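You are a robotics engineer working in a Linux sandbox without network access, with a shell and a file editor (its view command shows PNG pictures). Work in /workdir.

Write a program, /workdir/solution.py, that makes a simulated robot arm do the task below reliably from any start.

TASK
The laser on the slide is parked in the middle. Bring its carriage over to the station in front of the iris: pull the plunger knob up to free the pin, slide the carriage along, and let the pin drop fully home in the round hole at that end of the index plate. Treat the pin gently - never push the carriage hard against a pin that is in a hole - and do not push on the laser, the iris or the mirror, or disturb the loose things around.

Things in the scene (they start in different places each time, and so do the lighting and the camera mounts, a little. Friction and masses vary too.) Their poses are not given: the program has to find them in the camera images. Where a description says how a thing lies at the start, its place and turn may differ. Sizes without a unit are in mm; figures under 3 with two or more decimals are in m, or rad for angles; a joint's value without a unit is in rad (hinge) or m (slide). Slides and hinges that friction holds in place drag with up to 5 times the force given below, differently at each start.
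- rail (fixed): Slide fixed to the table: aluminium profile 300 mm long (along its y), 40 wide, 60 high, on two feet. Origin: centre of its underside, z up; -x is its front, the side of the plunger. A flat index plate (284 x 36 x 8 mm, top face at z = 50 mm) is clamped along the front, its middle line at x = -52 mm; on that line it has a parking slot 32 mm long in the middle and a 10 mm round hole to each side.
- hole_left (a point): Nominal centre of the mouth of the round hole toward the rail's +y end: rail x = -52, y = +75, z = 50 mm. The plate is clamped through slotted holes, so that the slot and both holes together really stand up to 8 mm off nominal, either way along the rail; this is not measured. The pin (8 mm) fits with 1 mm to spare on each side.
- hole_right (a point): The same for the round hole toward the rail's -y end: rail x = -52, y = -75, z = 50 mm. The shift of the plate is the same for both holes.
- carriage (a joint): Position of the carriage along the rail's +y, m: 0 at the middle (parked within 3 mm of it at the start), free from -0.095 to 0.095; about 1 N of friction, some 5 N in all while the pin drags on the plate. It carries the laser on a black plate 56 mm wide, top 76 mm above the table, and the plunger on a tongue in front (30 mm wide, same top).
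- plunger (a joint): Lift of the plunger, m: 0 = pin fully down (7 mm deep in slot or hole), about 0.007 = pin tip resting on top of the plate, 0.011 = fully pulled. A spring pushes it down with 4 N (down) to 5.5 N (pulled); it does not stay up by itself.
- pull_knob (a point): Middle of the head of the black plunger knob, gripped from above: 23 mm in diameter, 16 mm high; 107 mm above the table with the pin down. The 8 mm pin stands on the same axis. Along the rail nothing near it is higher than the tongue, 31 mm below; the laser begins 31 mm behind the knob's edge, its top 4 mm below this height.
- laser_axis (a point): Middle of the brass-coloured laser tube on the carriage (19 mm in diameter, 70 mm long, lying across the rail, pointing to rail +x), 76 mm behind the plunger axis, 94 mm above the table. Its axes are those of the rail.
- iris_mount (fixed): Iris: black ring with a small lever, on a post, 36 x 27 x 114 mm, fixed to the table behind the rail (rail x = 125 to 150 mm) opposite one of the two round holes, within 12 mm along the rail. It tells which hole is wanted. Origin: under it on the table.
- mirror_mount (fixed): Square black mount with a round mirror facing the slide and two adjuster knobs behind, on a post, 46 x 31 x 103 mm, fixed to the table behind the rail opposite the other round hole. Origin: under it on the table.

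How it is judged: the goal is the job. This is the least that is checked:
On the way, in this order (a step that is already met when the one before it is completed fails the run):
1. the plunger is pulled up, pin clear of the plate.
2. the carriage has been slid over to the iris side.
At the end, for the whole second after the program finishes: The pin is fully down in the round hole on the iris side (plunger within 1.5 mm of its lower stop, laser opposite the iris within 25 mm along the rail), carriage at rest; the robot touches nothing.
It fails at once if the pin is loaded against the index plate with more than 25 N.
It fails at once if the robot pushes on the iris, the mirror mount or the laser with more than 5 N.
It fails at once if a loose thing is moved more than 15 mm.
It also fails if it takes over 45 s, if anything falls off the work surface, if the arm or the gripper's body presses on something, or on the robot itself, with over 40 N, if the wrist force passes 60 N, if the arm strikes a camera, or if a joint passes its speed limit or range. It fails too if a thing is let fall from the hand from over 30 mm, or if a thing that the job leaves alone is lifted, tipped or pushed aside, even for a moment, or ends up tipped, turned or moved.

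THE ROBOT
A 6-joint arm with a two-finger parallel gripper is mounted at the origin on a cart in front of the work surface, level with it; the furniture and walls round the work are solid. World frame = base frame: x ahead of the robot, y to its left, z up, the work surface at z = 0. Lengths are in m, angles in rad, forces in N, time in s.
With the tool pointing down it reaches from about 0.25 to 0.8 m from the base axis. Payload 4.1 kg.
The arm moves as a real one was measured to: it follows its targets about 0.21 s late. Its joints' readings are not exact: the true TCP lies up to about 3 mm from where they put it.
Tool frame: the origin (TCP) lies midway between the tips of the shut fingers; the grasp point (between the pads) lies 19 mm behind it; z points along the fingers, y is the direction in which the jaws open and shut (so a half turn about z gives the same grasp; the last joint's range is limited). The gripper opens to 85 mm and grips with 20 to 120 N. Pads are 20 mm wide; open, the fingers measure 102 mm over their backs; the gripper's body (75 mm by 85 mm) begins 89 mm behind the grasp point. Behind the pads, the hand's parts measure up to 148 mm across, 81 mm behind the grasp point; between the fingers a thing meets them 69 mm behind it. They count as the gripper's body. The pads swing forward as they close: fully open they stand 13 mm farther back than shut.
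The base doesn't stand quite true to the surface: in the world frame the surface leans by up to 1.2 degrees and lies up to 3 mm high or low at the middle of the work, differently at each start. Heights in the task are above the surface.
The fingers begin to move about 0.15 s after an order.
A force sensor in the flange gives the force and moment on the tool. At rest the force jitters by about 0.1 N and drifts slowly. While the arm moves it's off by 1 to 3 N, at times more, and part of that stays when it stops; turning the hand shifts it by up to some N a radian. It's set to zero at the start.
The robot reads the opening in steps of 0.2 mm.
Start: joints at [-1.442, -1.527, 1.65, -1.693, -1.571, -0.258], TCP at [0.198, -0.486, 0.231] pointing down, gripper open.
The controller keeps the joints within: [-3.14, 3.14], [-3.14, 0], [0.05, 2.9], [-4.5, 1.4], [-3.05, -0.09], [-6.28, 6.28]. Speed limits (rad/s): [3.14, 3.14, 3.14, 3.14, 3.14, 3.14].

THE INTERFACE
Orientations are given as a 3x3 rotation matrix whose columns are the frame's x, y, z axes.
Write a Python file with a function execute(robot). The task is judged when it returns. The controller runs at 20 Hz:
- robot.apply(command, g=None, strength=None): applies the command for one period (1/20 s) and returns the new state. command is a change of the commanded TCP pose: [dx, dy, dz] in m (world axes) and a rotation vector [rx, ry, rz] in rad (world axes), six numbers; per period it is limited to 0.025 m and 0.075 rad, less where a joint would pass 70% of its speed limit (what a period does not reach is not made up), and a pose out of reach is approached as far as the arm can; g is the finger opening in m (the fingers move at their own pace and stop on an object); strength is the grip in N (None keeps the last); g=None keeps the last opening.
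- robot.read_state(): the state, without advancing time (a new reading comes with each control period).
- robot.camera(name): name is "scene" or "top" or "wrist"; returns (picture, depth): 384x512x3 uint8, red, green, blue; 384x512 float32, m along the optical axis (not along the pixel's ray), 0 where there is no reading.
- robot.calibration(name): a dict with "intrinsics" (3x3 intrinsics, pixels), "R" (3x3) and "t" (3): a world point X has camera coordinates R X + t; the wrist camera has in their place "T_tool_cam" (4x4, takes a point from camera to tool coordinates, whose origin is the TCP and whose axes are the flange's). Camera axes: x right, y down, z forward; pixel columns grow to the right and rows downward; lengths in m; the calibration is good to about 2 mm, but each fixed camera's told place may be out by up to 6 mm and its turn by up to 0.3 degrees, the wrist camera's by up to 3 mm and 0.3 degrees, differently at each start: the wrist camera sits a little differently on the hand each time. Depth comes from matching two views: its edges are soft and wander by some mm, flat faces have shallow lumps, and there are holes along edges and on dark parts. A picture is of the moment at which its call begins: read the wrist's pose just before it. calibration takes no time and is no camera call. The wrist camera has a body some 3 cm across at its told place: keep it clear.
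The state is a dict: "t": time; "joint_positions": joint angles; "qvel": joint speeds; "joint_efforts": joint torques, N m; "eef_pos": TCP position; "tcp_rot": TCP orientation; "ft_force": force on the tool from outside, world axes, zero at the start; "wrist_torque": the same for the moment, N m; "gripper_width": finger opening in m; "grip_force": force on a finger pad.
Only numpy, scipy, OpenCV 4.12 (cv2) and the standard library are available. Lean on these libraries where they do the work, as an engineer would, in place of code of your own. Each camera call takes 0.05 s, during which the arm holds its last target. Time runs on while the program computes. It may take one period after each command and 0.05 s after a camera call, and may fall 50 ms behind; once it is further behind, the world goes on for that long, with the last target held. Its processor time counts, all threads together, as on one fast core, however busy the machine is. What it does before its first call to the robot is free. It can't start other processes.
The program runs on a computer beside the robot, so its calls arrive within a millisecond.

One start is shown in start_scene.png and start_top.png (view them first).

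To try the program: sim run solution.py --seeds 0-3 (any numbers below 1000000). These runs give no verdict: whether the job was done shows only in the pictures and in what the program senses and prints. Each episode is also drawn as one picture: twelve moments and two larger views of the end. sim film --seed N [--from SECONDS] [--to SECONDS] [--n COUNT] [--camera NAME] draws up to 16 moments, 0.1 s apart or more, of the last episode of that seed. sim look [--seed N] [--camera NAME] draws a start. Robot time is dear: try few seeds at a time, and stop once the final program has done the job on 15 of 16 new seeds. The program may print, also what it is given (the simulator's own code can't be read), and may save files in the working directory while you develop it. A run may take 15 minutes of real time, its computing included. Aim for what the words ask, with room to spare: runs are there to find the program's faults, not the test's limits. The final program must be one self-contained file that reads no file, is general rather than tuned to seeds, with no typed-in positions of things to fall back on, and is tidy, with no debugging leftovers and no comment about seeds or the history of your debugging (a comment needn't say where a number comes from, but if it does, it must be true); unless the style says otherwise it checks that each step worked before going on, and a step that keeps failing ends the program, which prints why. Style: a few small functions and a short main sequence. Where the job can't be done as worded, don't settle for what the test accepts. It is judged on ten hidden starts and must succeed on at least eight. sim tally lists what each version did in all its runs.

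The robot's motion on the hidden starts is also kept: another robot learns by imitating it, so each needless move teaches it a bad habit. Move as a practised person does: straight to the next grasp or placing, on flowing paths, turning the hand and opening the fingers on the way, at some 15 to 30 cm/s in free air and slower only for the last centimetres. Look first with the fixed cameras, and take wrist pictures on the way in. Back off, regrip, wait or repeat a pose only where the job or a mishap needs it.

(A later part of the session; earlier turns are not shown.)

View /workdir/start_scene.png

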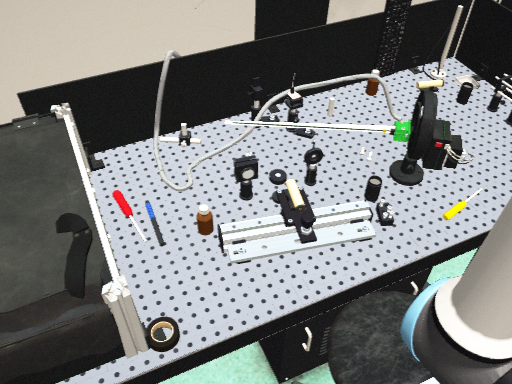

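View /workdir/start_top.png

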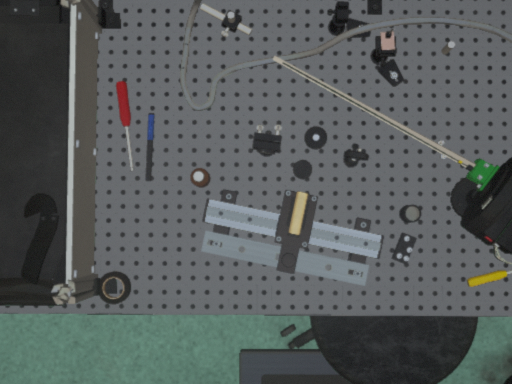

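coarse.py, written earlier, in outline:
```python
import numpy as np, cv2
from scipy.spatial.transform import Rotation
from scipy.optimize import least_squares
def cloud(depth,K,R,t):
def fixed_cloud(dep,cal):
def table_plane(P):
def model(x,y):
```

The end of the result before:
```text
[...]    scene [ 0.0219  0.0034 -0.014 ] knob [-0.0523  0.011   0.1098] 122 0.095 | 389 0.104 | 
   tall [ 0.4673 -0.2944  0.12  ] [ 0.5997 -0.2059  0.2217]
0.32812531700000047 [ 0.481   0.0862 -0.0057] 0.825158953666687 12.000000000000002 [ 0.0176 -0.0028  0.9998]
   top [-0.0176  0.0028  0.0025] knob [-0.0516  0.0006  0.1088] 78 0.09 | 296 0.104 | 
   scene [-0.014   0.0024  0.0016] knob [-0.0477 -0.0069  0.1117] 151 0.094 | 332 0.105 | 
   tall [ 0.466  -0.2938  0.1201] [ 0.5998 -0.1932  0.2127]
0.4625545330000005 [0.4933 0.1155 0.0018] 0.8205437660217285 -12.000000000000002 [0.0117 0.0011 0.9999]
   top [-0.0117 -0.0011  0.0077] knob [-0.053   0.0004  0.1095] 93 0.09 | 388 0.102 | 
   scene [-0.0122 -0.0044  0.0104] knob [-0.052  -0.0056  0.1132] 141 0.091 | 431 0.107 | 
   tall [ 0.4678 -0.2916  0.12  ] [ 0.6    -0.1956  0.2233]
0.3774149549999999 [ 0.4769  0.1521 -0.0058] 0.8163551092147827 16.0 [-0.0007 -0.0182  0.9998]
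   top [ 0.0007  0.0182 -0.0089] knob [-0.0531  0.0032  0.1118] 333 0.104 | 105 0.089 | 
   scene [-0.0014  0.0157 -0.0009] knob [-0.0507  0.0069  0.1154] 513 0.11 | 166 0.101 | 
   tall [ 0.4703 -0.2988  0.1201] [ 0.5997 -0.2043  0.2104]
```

```bash
cd /workdir; (sed '/^if __name__/,$d' coarse.py; cat <<'E'
import pickle,os,time
def execute(robot):
    img,dep=robot.camera('top'); P=fixed_cloud(dep,robot.calibration('top')); R,o,m,a=find(P)
    s=robot.read_state(); cmd=[s['eef_pos'].copy(),s['tcp_rot'].copy()]; log=[];shots=[]
    def move(p,Rg,T,g=None):
        p0,R0=cmd; rv=Rotation.from_matrix(Rg@R0.T).as_rotvec(); n=int(T*20)
        for i in range(1,n+1):
            u=i/n;u=u*u*(3-2*u); q=p0+(p-p0)*u; Rq=Rotation.from_rotvec(rv*u).as_matrix()@R0
            s=robot.apply(np.r_[q-cmd[0],Rotation.from_matrix(Rq@cmd[1].T).as_rotvec()],g); cmd[:]=q,Rq; log.append((q,s))
    def shot():
        s=robot.read_state(); shots.append((s,)+robot.camera('wrist'))
    Rg=R@np.diag([1,-1,-1.])
    move(o+R@[-.052,0,.22],Rg,3.5,.05); shot(); move(cmd[0],Rg,.6); shot()
    move(o+R@[-.052,0,.17],Rg,.8); move(cmd[0],Rg,.5); shot()
    move(o+R@[-.052,0,.13],Rg,.8); move(cmd[0],Rg,.5); shot()
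    move(o+R@[-.052,0,.095],Rg,.8); move(cmd[0],Rg,.5); shot()
    pickle.dump(dict(R=R,o=o,log=log,shots=shots,cal=robot.calibration('wrist')),open(f'data/w{int(o[1]*1e4)}.pkl','wb'))
E
) > probe2.py; sim run probe2.py --seeds 0-2; ls data pics
cat > viz2.py <<'E'
import pickle,glob,cv2,numpy as np
from coarse import cloud
f=sorted(glob.glob('data/w*.pkl'))
rows=[]
for fn in f[:2]:
  d=pickle.load(open(fn,'rb')); a=[];b=[]
  for s,img,dep in d['shots'][1:]:
    T=d['cal']['T_tool_cam']; P=cloud(dep,d['cal']['intrinsics'],s['tcp_rot']@T[:3,:3],s['eef_pos']+s['tcp_rot']@T[:3,3]); Q=(P-d['o'])@d['R']
    h=cv2.applyColorMap(np.clip((Q[...,2]+.01)/.14*255,0,255).astype(np.uint8),cv2.COLORMAP_TURBO); h[dep==0]=0
    a.append(img[...,::-1]);b.append(h)
  rows+=[np.hstack(a),np.hstack(b)]
cv2.imwrite('a.png',np.vstack(rows))
cv2.imwrite('b.png',cv2.resize(d['shots'][3][1][...,::-1],None,fx=3,fy=3,interpolation=cv2.INTER_CUBIC))
E
python3 viz2.py
```

View /workdir/a.png

View /workdir/b.png

```text
seed 0: ran (9.82 s, 0.23 s of it while the program computed)
  peaks (forces smoothed over 0.04 s; joint_speed as a share of its limit): {'wrist_N': 0.39, 'joint_speed': 0.26}
seed 1: ran (9.77 s, 0.17 s of it while the program computed)
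  peaks (forces smoothed over 0.04 s; joint_speed as a share of its limit): {'wrist_N': 0.35, 'joint_speed': 0.22}
seed 2: ran (9.91 s, 0.31 s of it while the program computed)
  peaks (forces smoothed over 0.04 s; joint_speed as a share of its limit): {'wrist_N': 0.38, 'joint_speed': 0.23}
seed 0 drawn, picture: /workdir/pics/film_9_0.png
seed 1 drawn, picture: /workdir/pics/film_9_1.png
seed 2 drawn, picture: /workdir/pics/film_9_2.png
3 run
data:
s0.pkl
s1.pkl
s2.pkl
s3.pkl
s4.pkl
s5.pkl
w1175.pkl
w1648.pkl
w858.pkl

pics:
film_9_0.png
film_9_1.png
film_9_2.png
```

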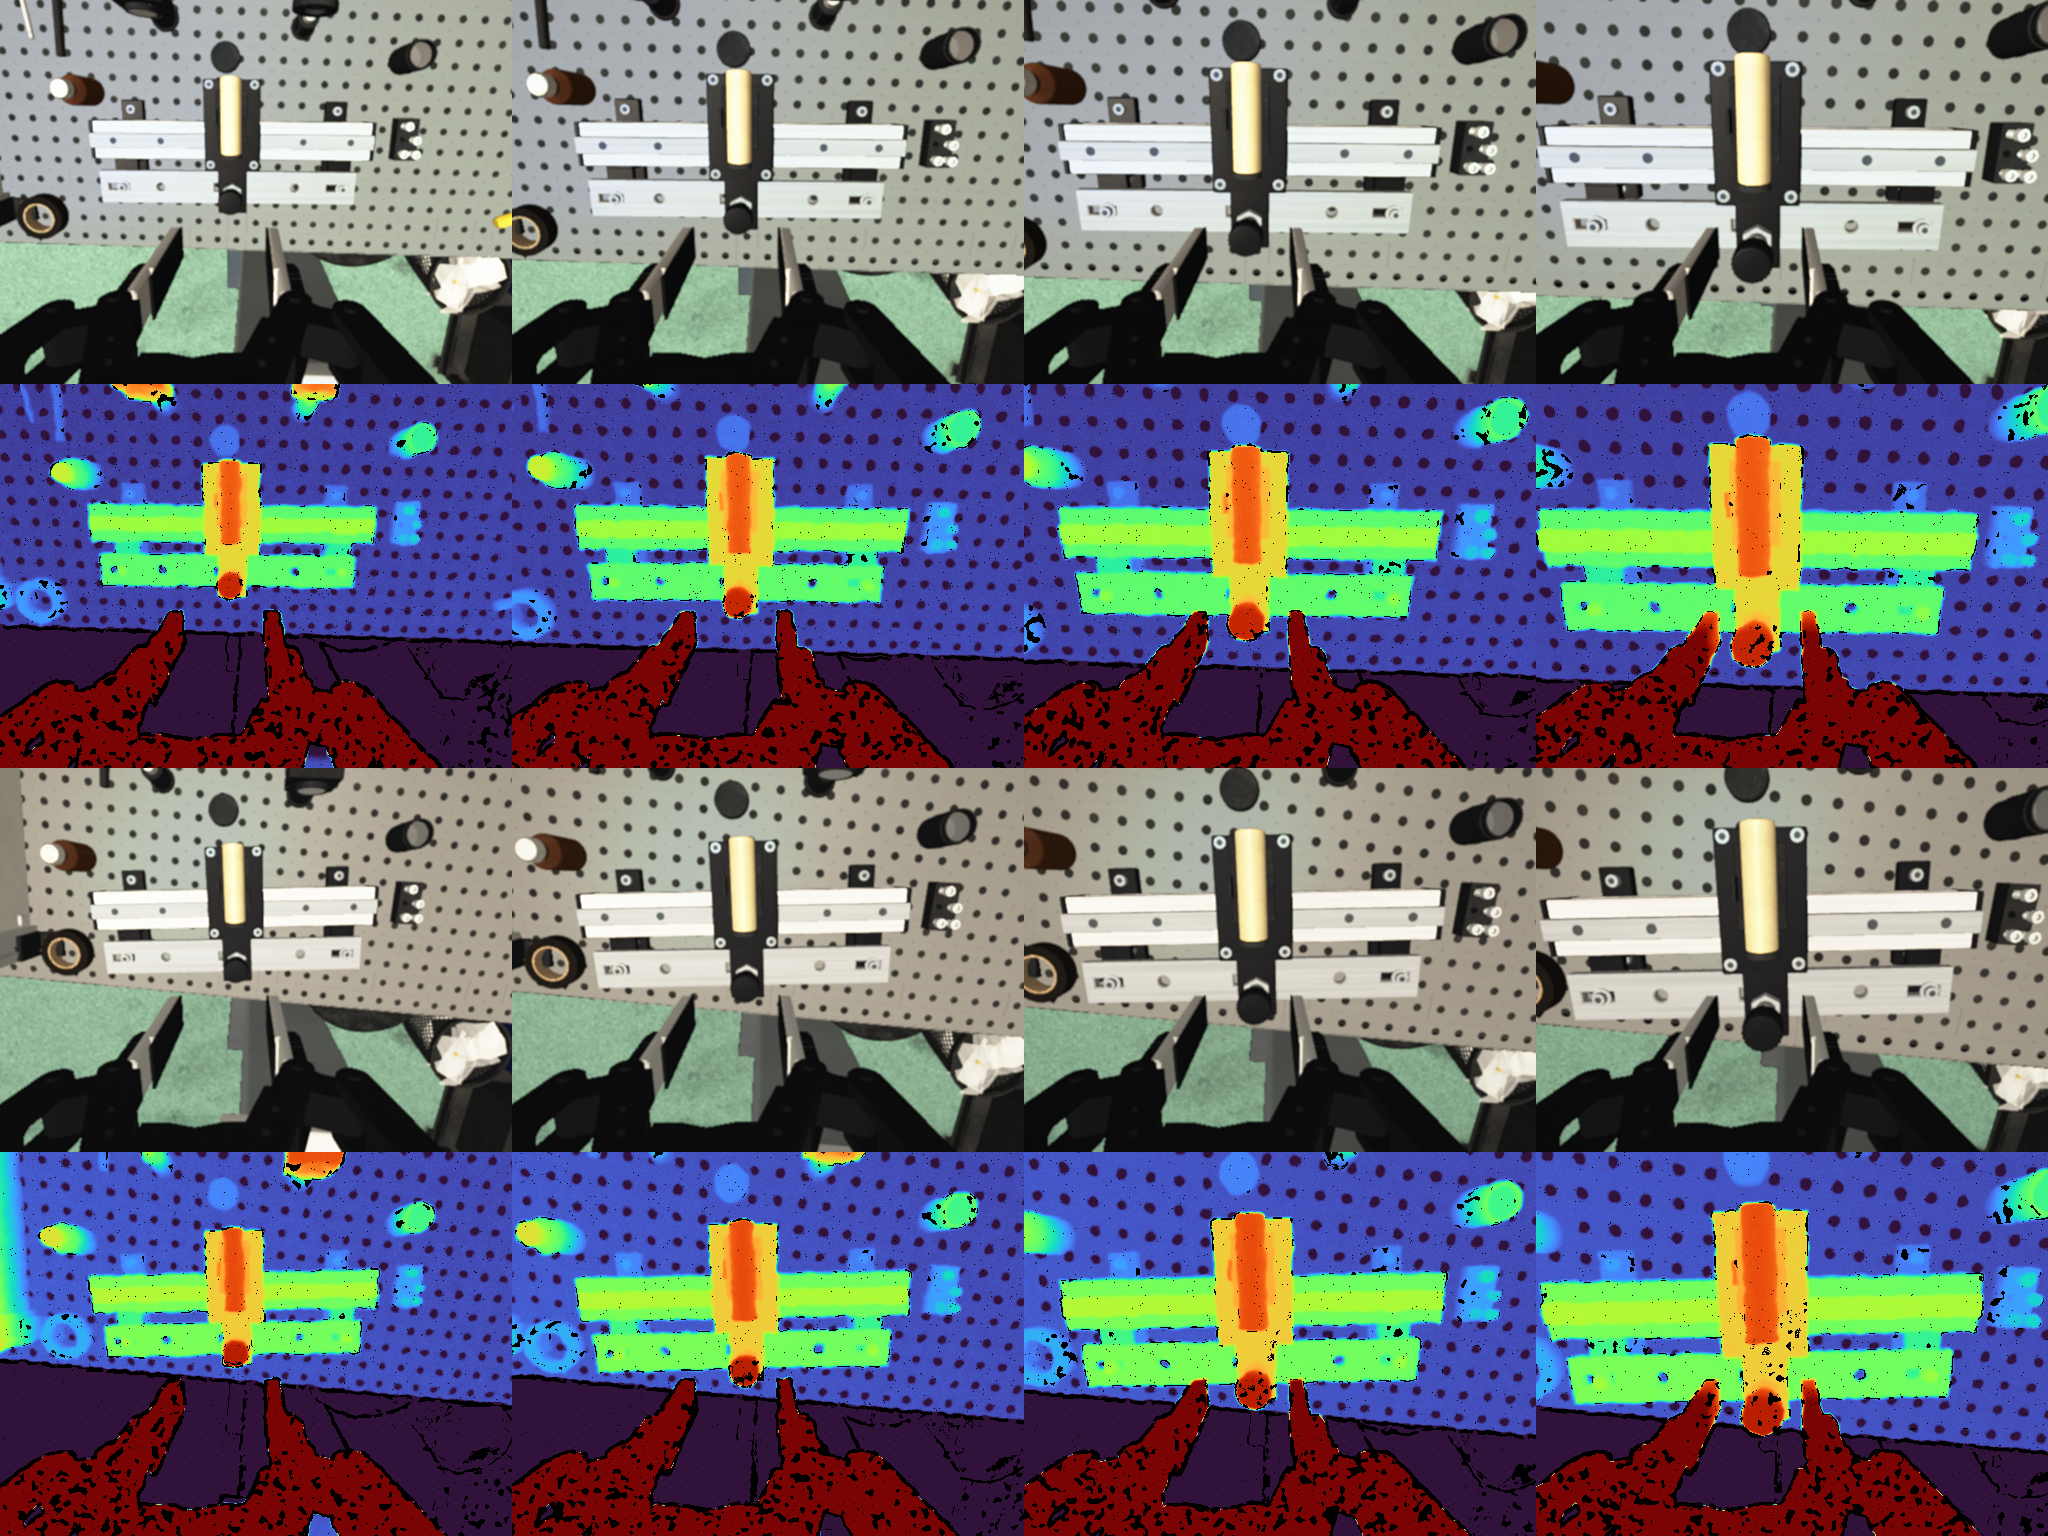

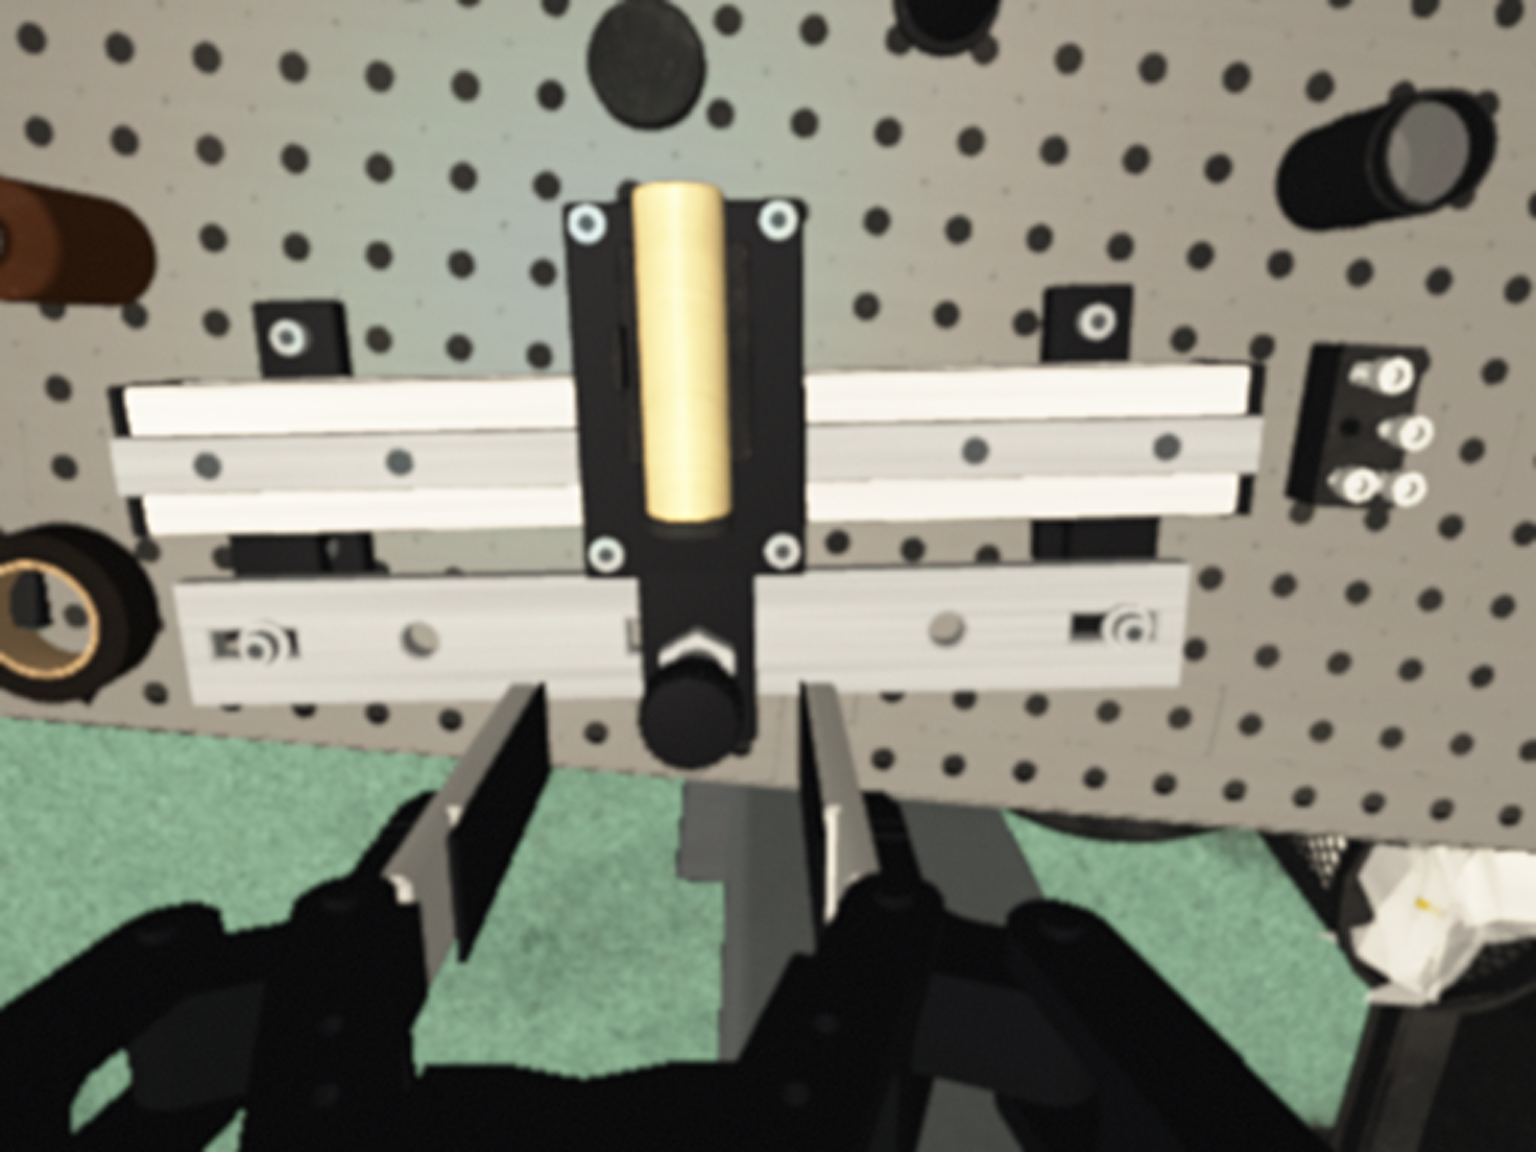

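```bash
cd /workdir; cat > viz3.py <<'E'
import pickle,glob,cv2,numpy as np
from coarse import cloud
np.set_printoptions(precision=4,suppress=True)
rows=[];fs=[]
for fn in sorted(glob.glob('data/w*.pkl')):
  d=pickle.load(open(fn,'rb'));K=d['cal']['intrinsics'];T=d['cal']['T_tool_cam']; print(T[:3,3])
  for i,(s,img,dep) in enumerate(d['shots']):
    Rc=d['R'].T@s['tcp_rot']@T[:3,:3]; tc=d['R'].T@(s['eef_pos']+s['tcp_rot']@T[:3,3]-d['o'])
    Q=cloud(dep,K,Rc,tc)[dep>0]
    k=(abs(Q[:,2])<.008)&(abs(Q[:,1])<.2); A=np.c_[Q[k,:2],np.ones(k.sum())]; z=Q[k,2]; kk=np.ones(len(z),bool)
    for tol in(.004,.002,.001,.001):
        c=np.linalg.lstsq(A[kk],z[kk],rcond=None)[0]; kk=abs(A@c-z)<tol
    h=Q[:,2]-Q[:,:2]@c[:2]-c[2]
    pl=(abs(Q[:,0]+.052)<.012)&(abs(abs(Q[:,1])-.07)<.04)&(abs(h-.05)<.01)
    kn=(np.hypot(Q[:,0]+.052,Q[:,1])<.016)&(abs(h-.115)<.004)
    print(i,c,'plate',np.median(h[pl&(Q[:,1]>0)]).round(4),np.median(h[pl&(Q[:,1]<0)]).round(4),'knob',Q[kn].mean(0),np.median(h[kn]).round(4),s['gripper_width'])
    if i in(0,3):
      x,y=np.meshgrid(np.arange(.03,-.085,-.0003),np.arange(.17,-.17,-.0003),indexing='ij')
      p=(np.stack([x,y,.05+c[0]*x+c[1]*y+c[2]],-1)-tc)@Rc@K.T
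      rows.append(cv2.remap(img[...,::-1],(p[...,0]/p[...,2]).astype('f4'),(p[...,1]/p[...,2]).astype('f4'),cv2.INTER_CUBIC))
    if i in (1,2):
      F=cloud(dep,K,T[:3,:3],T[:3,3])[dep>0]; F=F[(F[:,2]>-.05)&(F[:,2]<.01)&(abs(F[:,1])<.06)]
      im=np.full((600,700,3),255,np.uint8)
      for p in F:
        cv2.circle(im,(int(350+p[1]*7000),int(120-p[0]*5000)),1,(255,0,0),-1);cv2.circle(im,(int(350+p[1]*7000),int(550+p[2]*5000)),1,(0,0,255),-1)
      cv2.line(im,(350,0),(350,600),0);fs.append(im)
  L=d['log']
cv2.imwrite('a.png',np.vstack([np.hstack(rows[i:i+2]) for i in(0,2,4)]))
cv2.imwrite('b.png',np.vstack([np.hstack(fs[0::2]),np.hstack(fs[1::2])]))
for q,s in L[60::3]: print(round(s['t'],2),q,(s['eef_pos']-q)*1e3,s['ft_force'])
E
python3 viz3.py
```

View /workdir/a.png

View /workdir/b.png

```text
[ 0.0761  0.018  -0.1886]
0 [-0.0058 -0.001  -0.0006] plate 0.0498 0.0499 knob [-0.0591  0.0024  0.1154] 0.1159 0.049949
1 [-0.0059 -0.0011 -0.0005] plate 0.0498 0.0498 knob [-0.0587  0.0026  0.1155] 0.1159 0.049949
2 [-0.0057 -0.001  -0.0004] plate 0.0499 0.0499 knob [-0.0584  0.0025  0.1154] 0.1158 0.049949
3 [-0.0059 -0.0012 -0.0004] plate 0.0499 0.0498 knob [-0.0582  0.0017  0.1156] 0.1159 0.049949
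4 [-0.006  -0.0012 -0.0003] plate 0.0499 0.0498 knob [-0.058   0.0027  0.1156] 0.1158 0.049949
[ 0.0761  0.018  -0.1886]
0 [-0.0045  0.0063  0.0033] plate 0.0498 0.0496 knob [-0.0581 -0.0023  0.1186] 0.1152 0.049949
1 [-0.0044  0.0063  0.0033] plate 0.0496 0.0496 knob [-0.0581 -0.0025  0.1187] 0.1154 0.049949
2 [-0.0046  0.0063  0.0031] plate 0.0496 0.0496 knob [-0.0569 -0.0026  0.1184] 0.1152 0.049949
3 [-0.0046  0.0063  0.003 ] plate 0.0496 0.0496 knob [-0.0578 -0.0028  0.1183] 0.1153 0.049949
4 [-0.0047  0.0064  0.0029] plate 0.0496 0.0496 knob [-0.0579 -0.0032  0.1182] 0.1153 0.049949
[ 0.0761  0.018  -0.1886]
0 [-0.0034  0.0023  0.0053] plate 0.0502 0.05 knob [-0.0501 -0.0038  0.1211] 0.116 0.049949
1 [-0.0032  0.0021  0.0053] plate 0.0502 0.05 knob [-0.0508 -0.0039  0.1212] 0.116 0.049949
2 [-0.0035  0.0024  0.0055] plate 0.0501 0.0501 knob [-0.0502 -0.0041  0.1215] 0.116 0.049949
3 [-0.0033  0.0022  0.0057] plate 0.05 0.0502 knob [-0.0498 -0.0046  0.1217] 0.1162 0.049949
4 [-0.0034  0.0023  0.0058] plate 0.05 0.0501 knob [-0.0493 -0.0052  0.1217] 0.116 0.049949
3.27 [0.4222 0.0491 0.216 ] [-10.7754 -27.2527   0.8735] [ 2.2367  7.2059 -0.7019]
3.42 [0.428  0.0629 0.2156] [ -8.4668 -21.2745   0.6775] [3.1196 7.5703 0.6669]
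3.57 [0.4316 0.0715 0.2154] [ -5.8392 -14.5761   0.4567] [ 1.3908  7.301  -1.1962]
3.72 [0.4329 0.0745 0.2153] [-2.8813 -7.1854  0.2244] [ 2.0144  7.6714 -0.3017]
3.92 [0.4329 0.0745 0.2153] [-0.5438 -1.3337  0.0394] [ 1.4738  7.9416 -0.2221]
4.07 [0.4329 0.0745 0.2153] [-0.1314 -0.3303  0.0085] [2.0227 7.8316 0.046 ]
4.22 [0.4329 0.0745 0.2153] [-0.0319 -0.0846  0.0083] [ 1.6219  7.3779 -0.0826]
4.37 [0.4329 0.0745 0.2153] [-0.0014 -0.0192  0.0113] [ 1.6643  7.4596 -0.0377]
4.57 [0.4328 0.0745 0.2107] [ 0.1074 -0.0192  4.3384] [1.8017 7.7382 0.0413]
4.72 [0.4326 0.0746 0.1995] [ 0.276  -0.0376 11.8073] [1.9988 7.6002 0.3414]
4.87 [0.4323 0.0746 0.1856] [ 0.4349 -0.0597 16.67  ] [2.3454 7.7125 0.4933]
5.02 [0.4321 0.0746 0.1731] [ 0.4439 -0.057  16.8325] [1.7805 7.2153 0.8851]
5.17 [0.432  0.0747 0.1659] [ 0.3054 -0.0463 11.8748] [1.7506 7.6412 0.272 ]
5.32 [0.432  0.0747 0.1653] [ 0.048  -0.0051  4.1351] [1.6644 7.6885 0.3716]
5.47 [0.432  0.0747 0.1653] [0.0004 0.0016 1.0893] [1.6732 7.6347 0.3214]
5.62 [0.432  0.0747 0.1653] [-0.0014  0.0056  0.2731] [1.738  7.7082 0.3158]
5.82 [0.432  0.0747 0.1649] [0.0073 0.0007 0.4893] [1.7619 7.6096 0.2567]
5.97 [0.4319 0.0747 0.1591] [ 0.1454 -0.0186  5.5212] [1.1367 7.7501 0.4948]
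6.12 [0.4317 0.0747 0.149 ] [ 0.2629 -0.0299 11.0947] [1.9184 8.0646 0.3956]
6.27 [0.4315 0.0747 0.138 ] [ 0.3529 -0.0524 13.8187] [1.5787 7.9049 0.7012]
6.42 [0.4313 0.0747 0.129 ] [ 0.3156 -0.0471 12.5966] [1.9504 8.0174 0.5081]
6.57 [0.4313 0.0748 0.1253] [ 0.1636 -0.0257  7.2956] [ 1.9291  8.2238 -0.0231]
6.72 [0.4313 0.0748 0.1253] [ 0.0212 -0.0057  2.1649] [1.5452 7.2109 0.2006]
6.87 [0.4313 0.0748 0.1253] [-0.0061 -0.0018  0.5482] [2.1498 7.9571 0.0884]
7.02 [0.4313 0.0748 0.1253] [-0.0024  0.0064  0.1308] [2.3052 7.8438 0.4172]
7.22 [0.4312 0.0748 0.1238] [ 0.0353 -0.0026  1.4983] [2.17   8.1054 0.4282]
7.37 [0.4311 0.0748 0.1172] [ 0.181  -0.0229  6.6334] [1.6111 7.4989 0.9258]
7.52 [0.431  0.0748 0.1078] [ 0.2589 -0.0286 10.8485] [1.523  7.6666 0.8222]
7.67 [0.4308 0.0748 0.0984] [ 0.3039 -0.0399 12.1232] [1.9472 6.6712 0.2107]
7.82 [0.4307 0.0748 0.0918] [ 0.2361 -0.0353  9.8796] [1.3696 7.7605 1.1919]
7.97 [0.4307 0.0748 0.0903] [ 0.0784 -0.0168  4.4195] [2.5711 7.5719 0.2096]
8.12 [0.4307 0.0748 0.0903] [-0.0125  0.0047  1.1944] [1.8568 7.7066 0.5144]
8.27 [0.4307 0.0748 0.0903] [-0.0104 -0.0006  0.2958] [1.8717 7.7527 0.0652]
8.42 [0.4307 0.0748 0.0903] [-0.0002 -0.0021  0.0762] [1.9575 7.6671 0.5836]
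```

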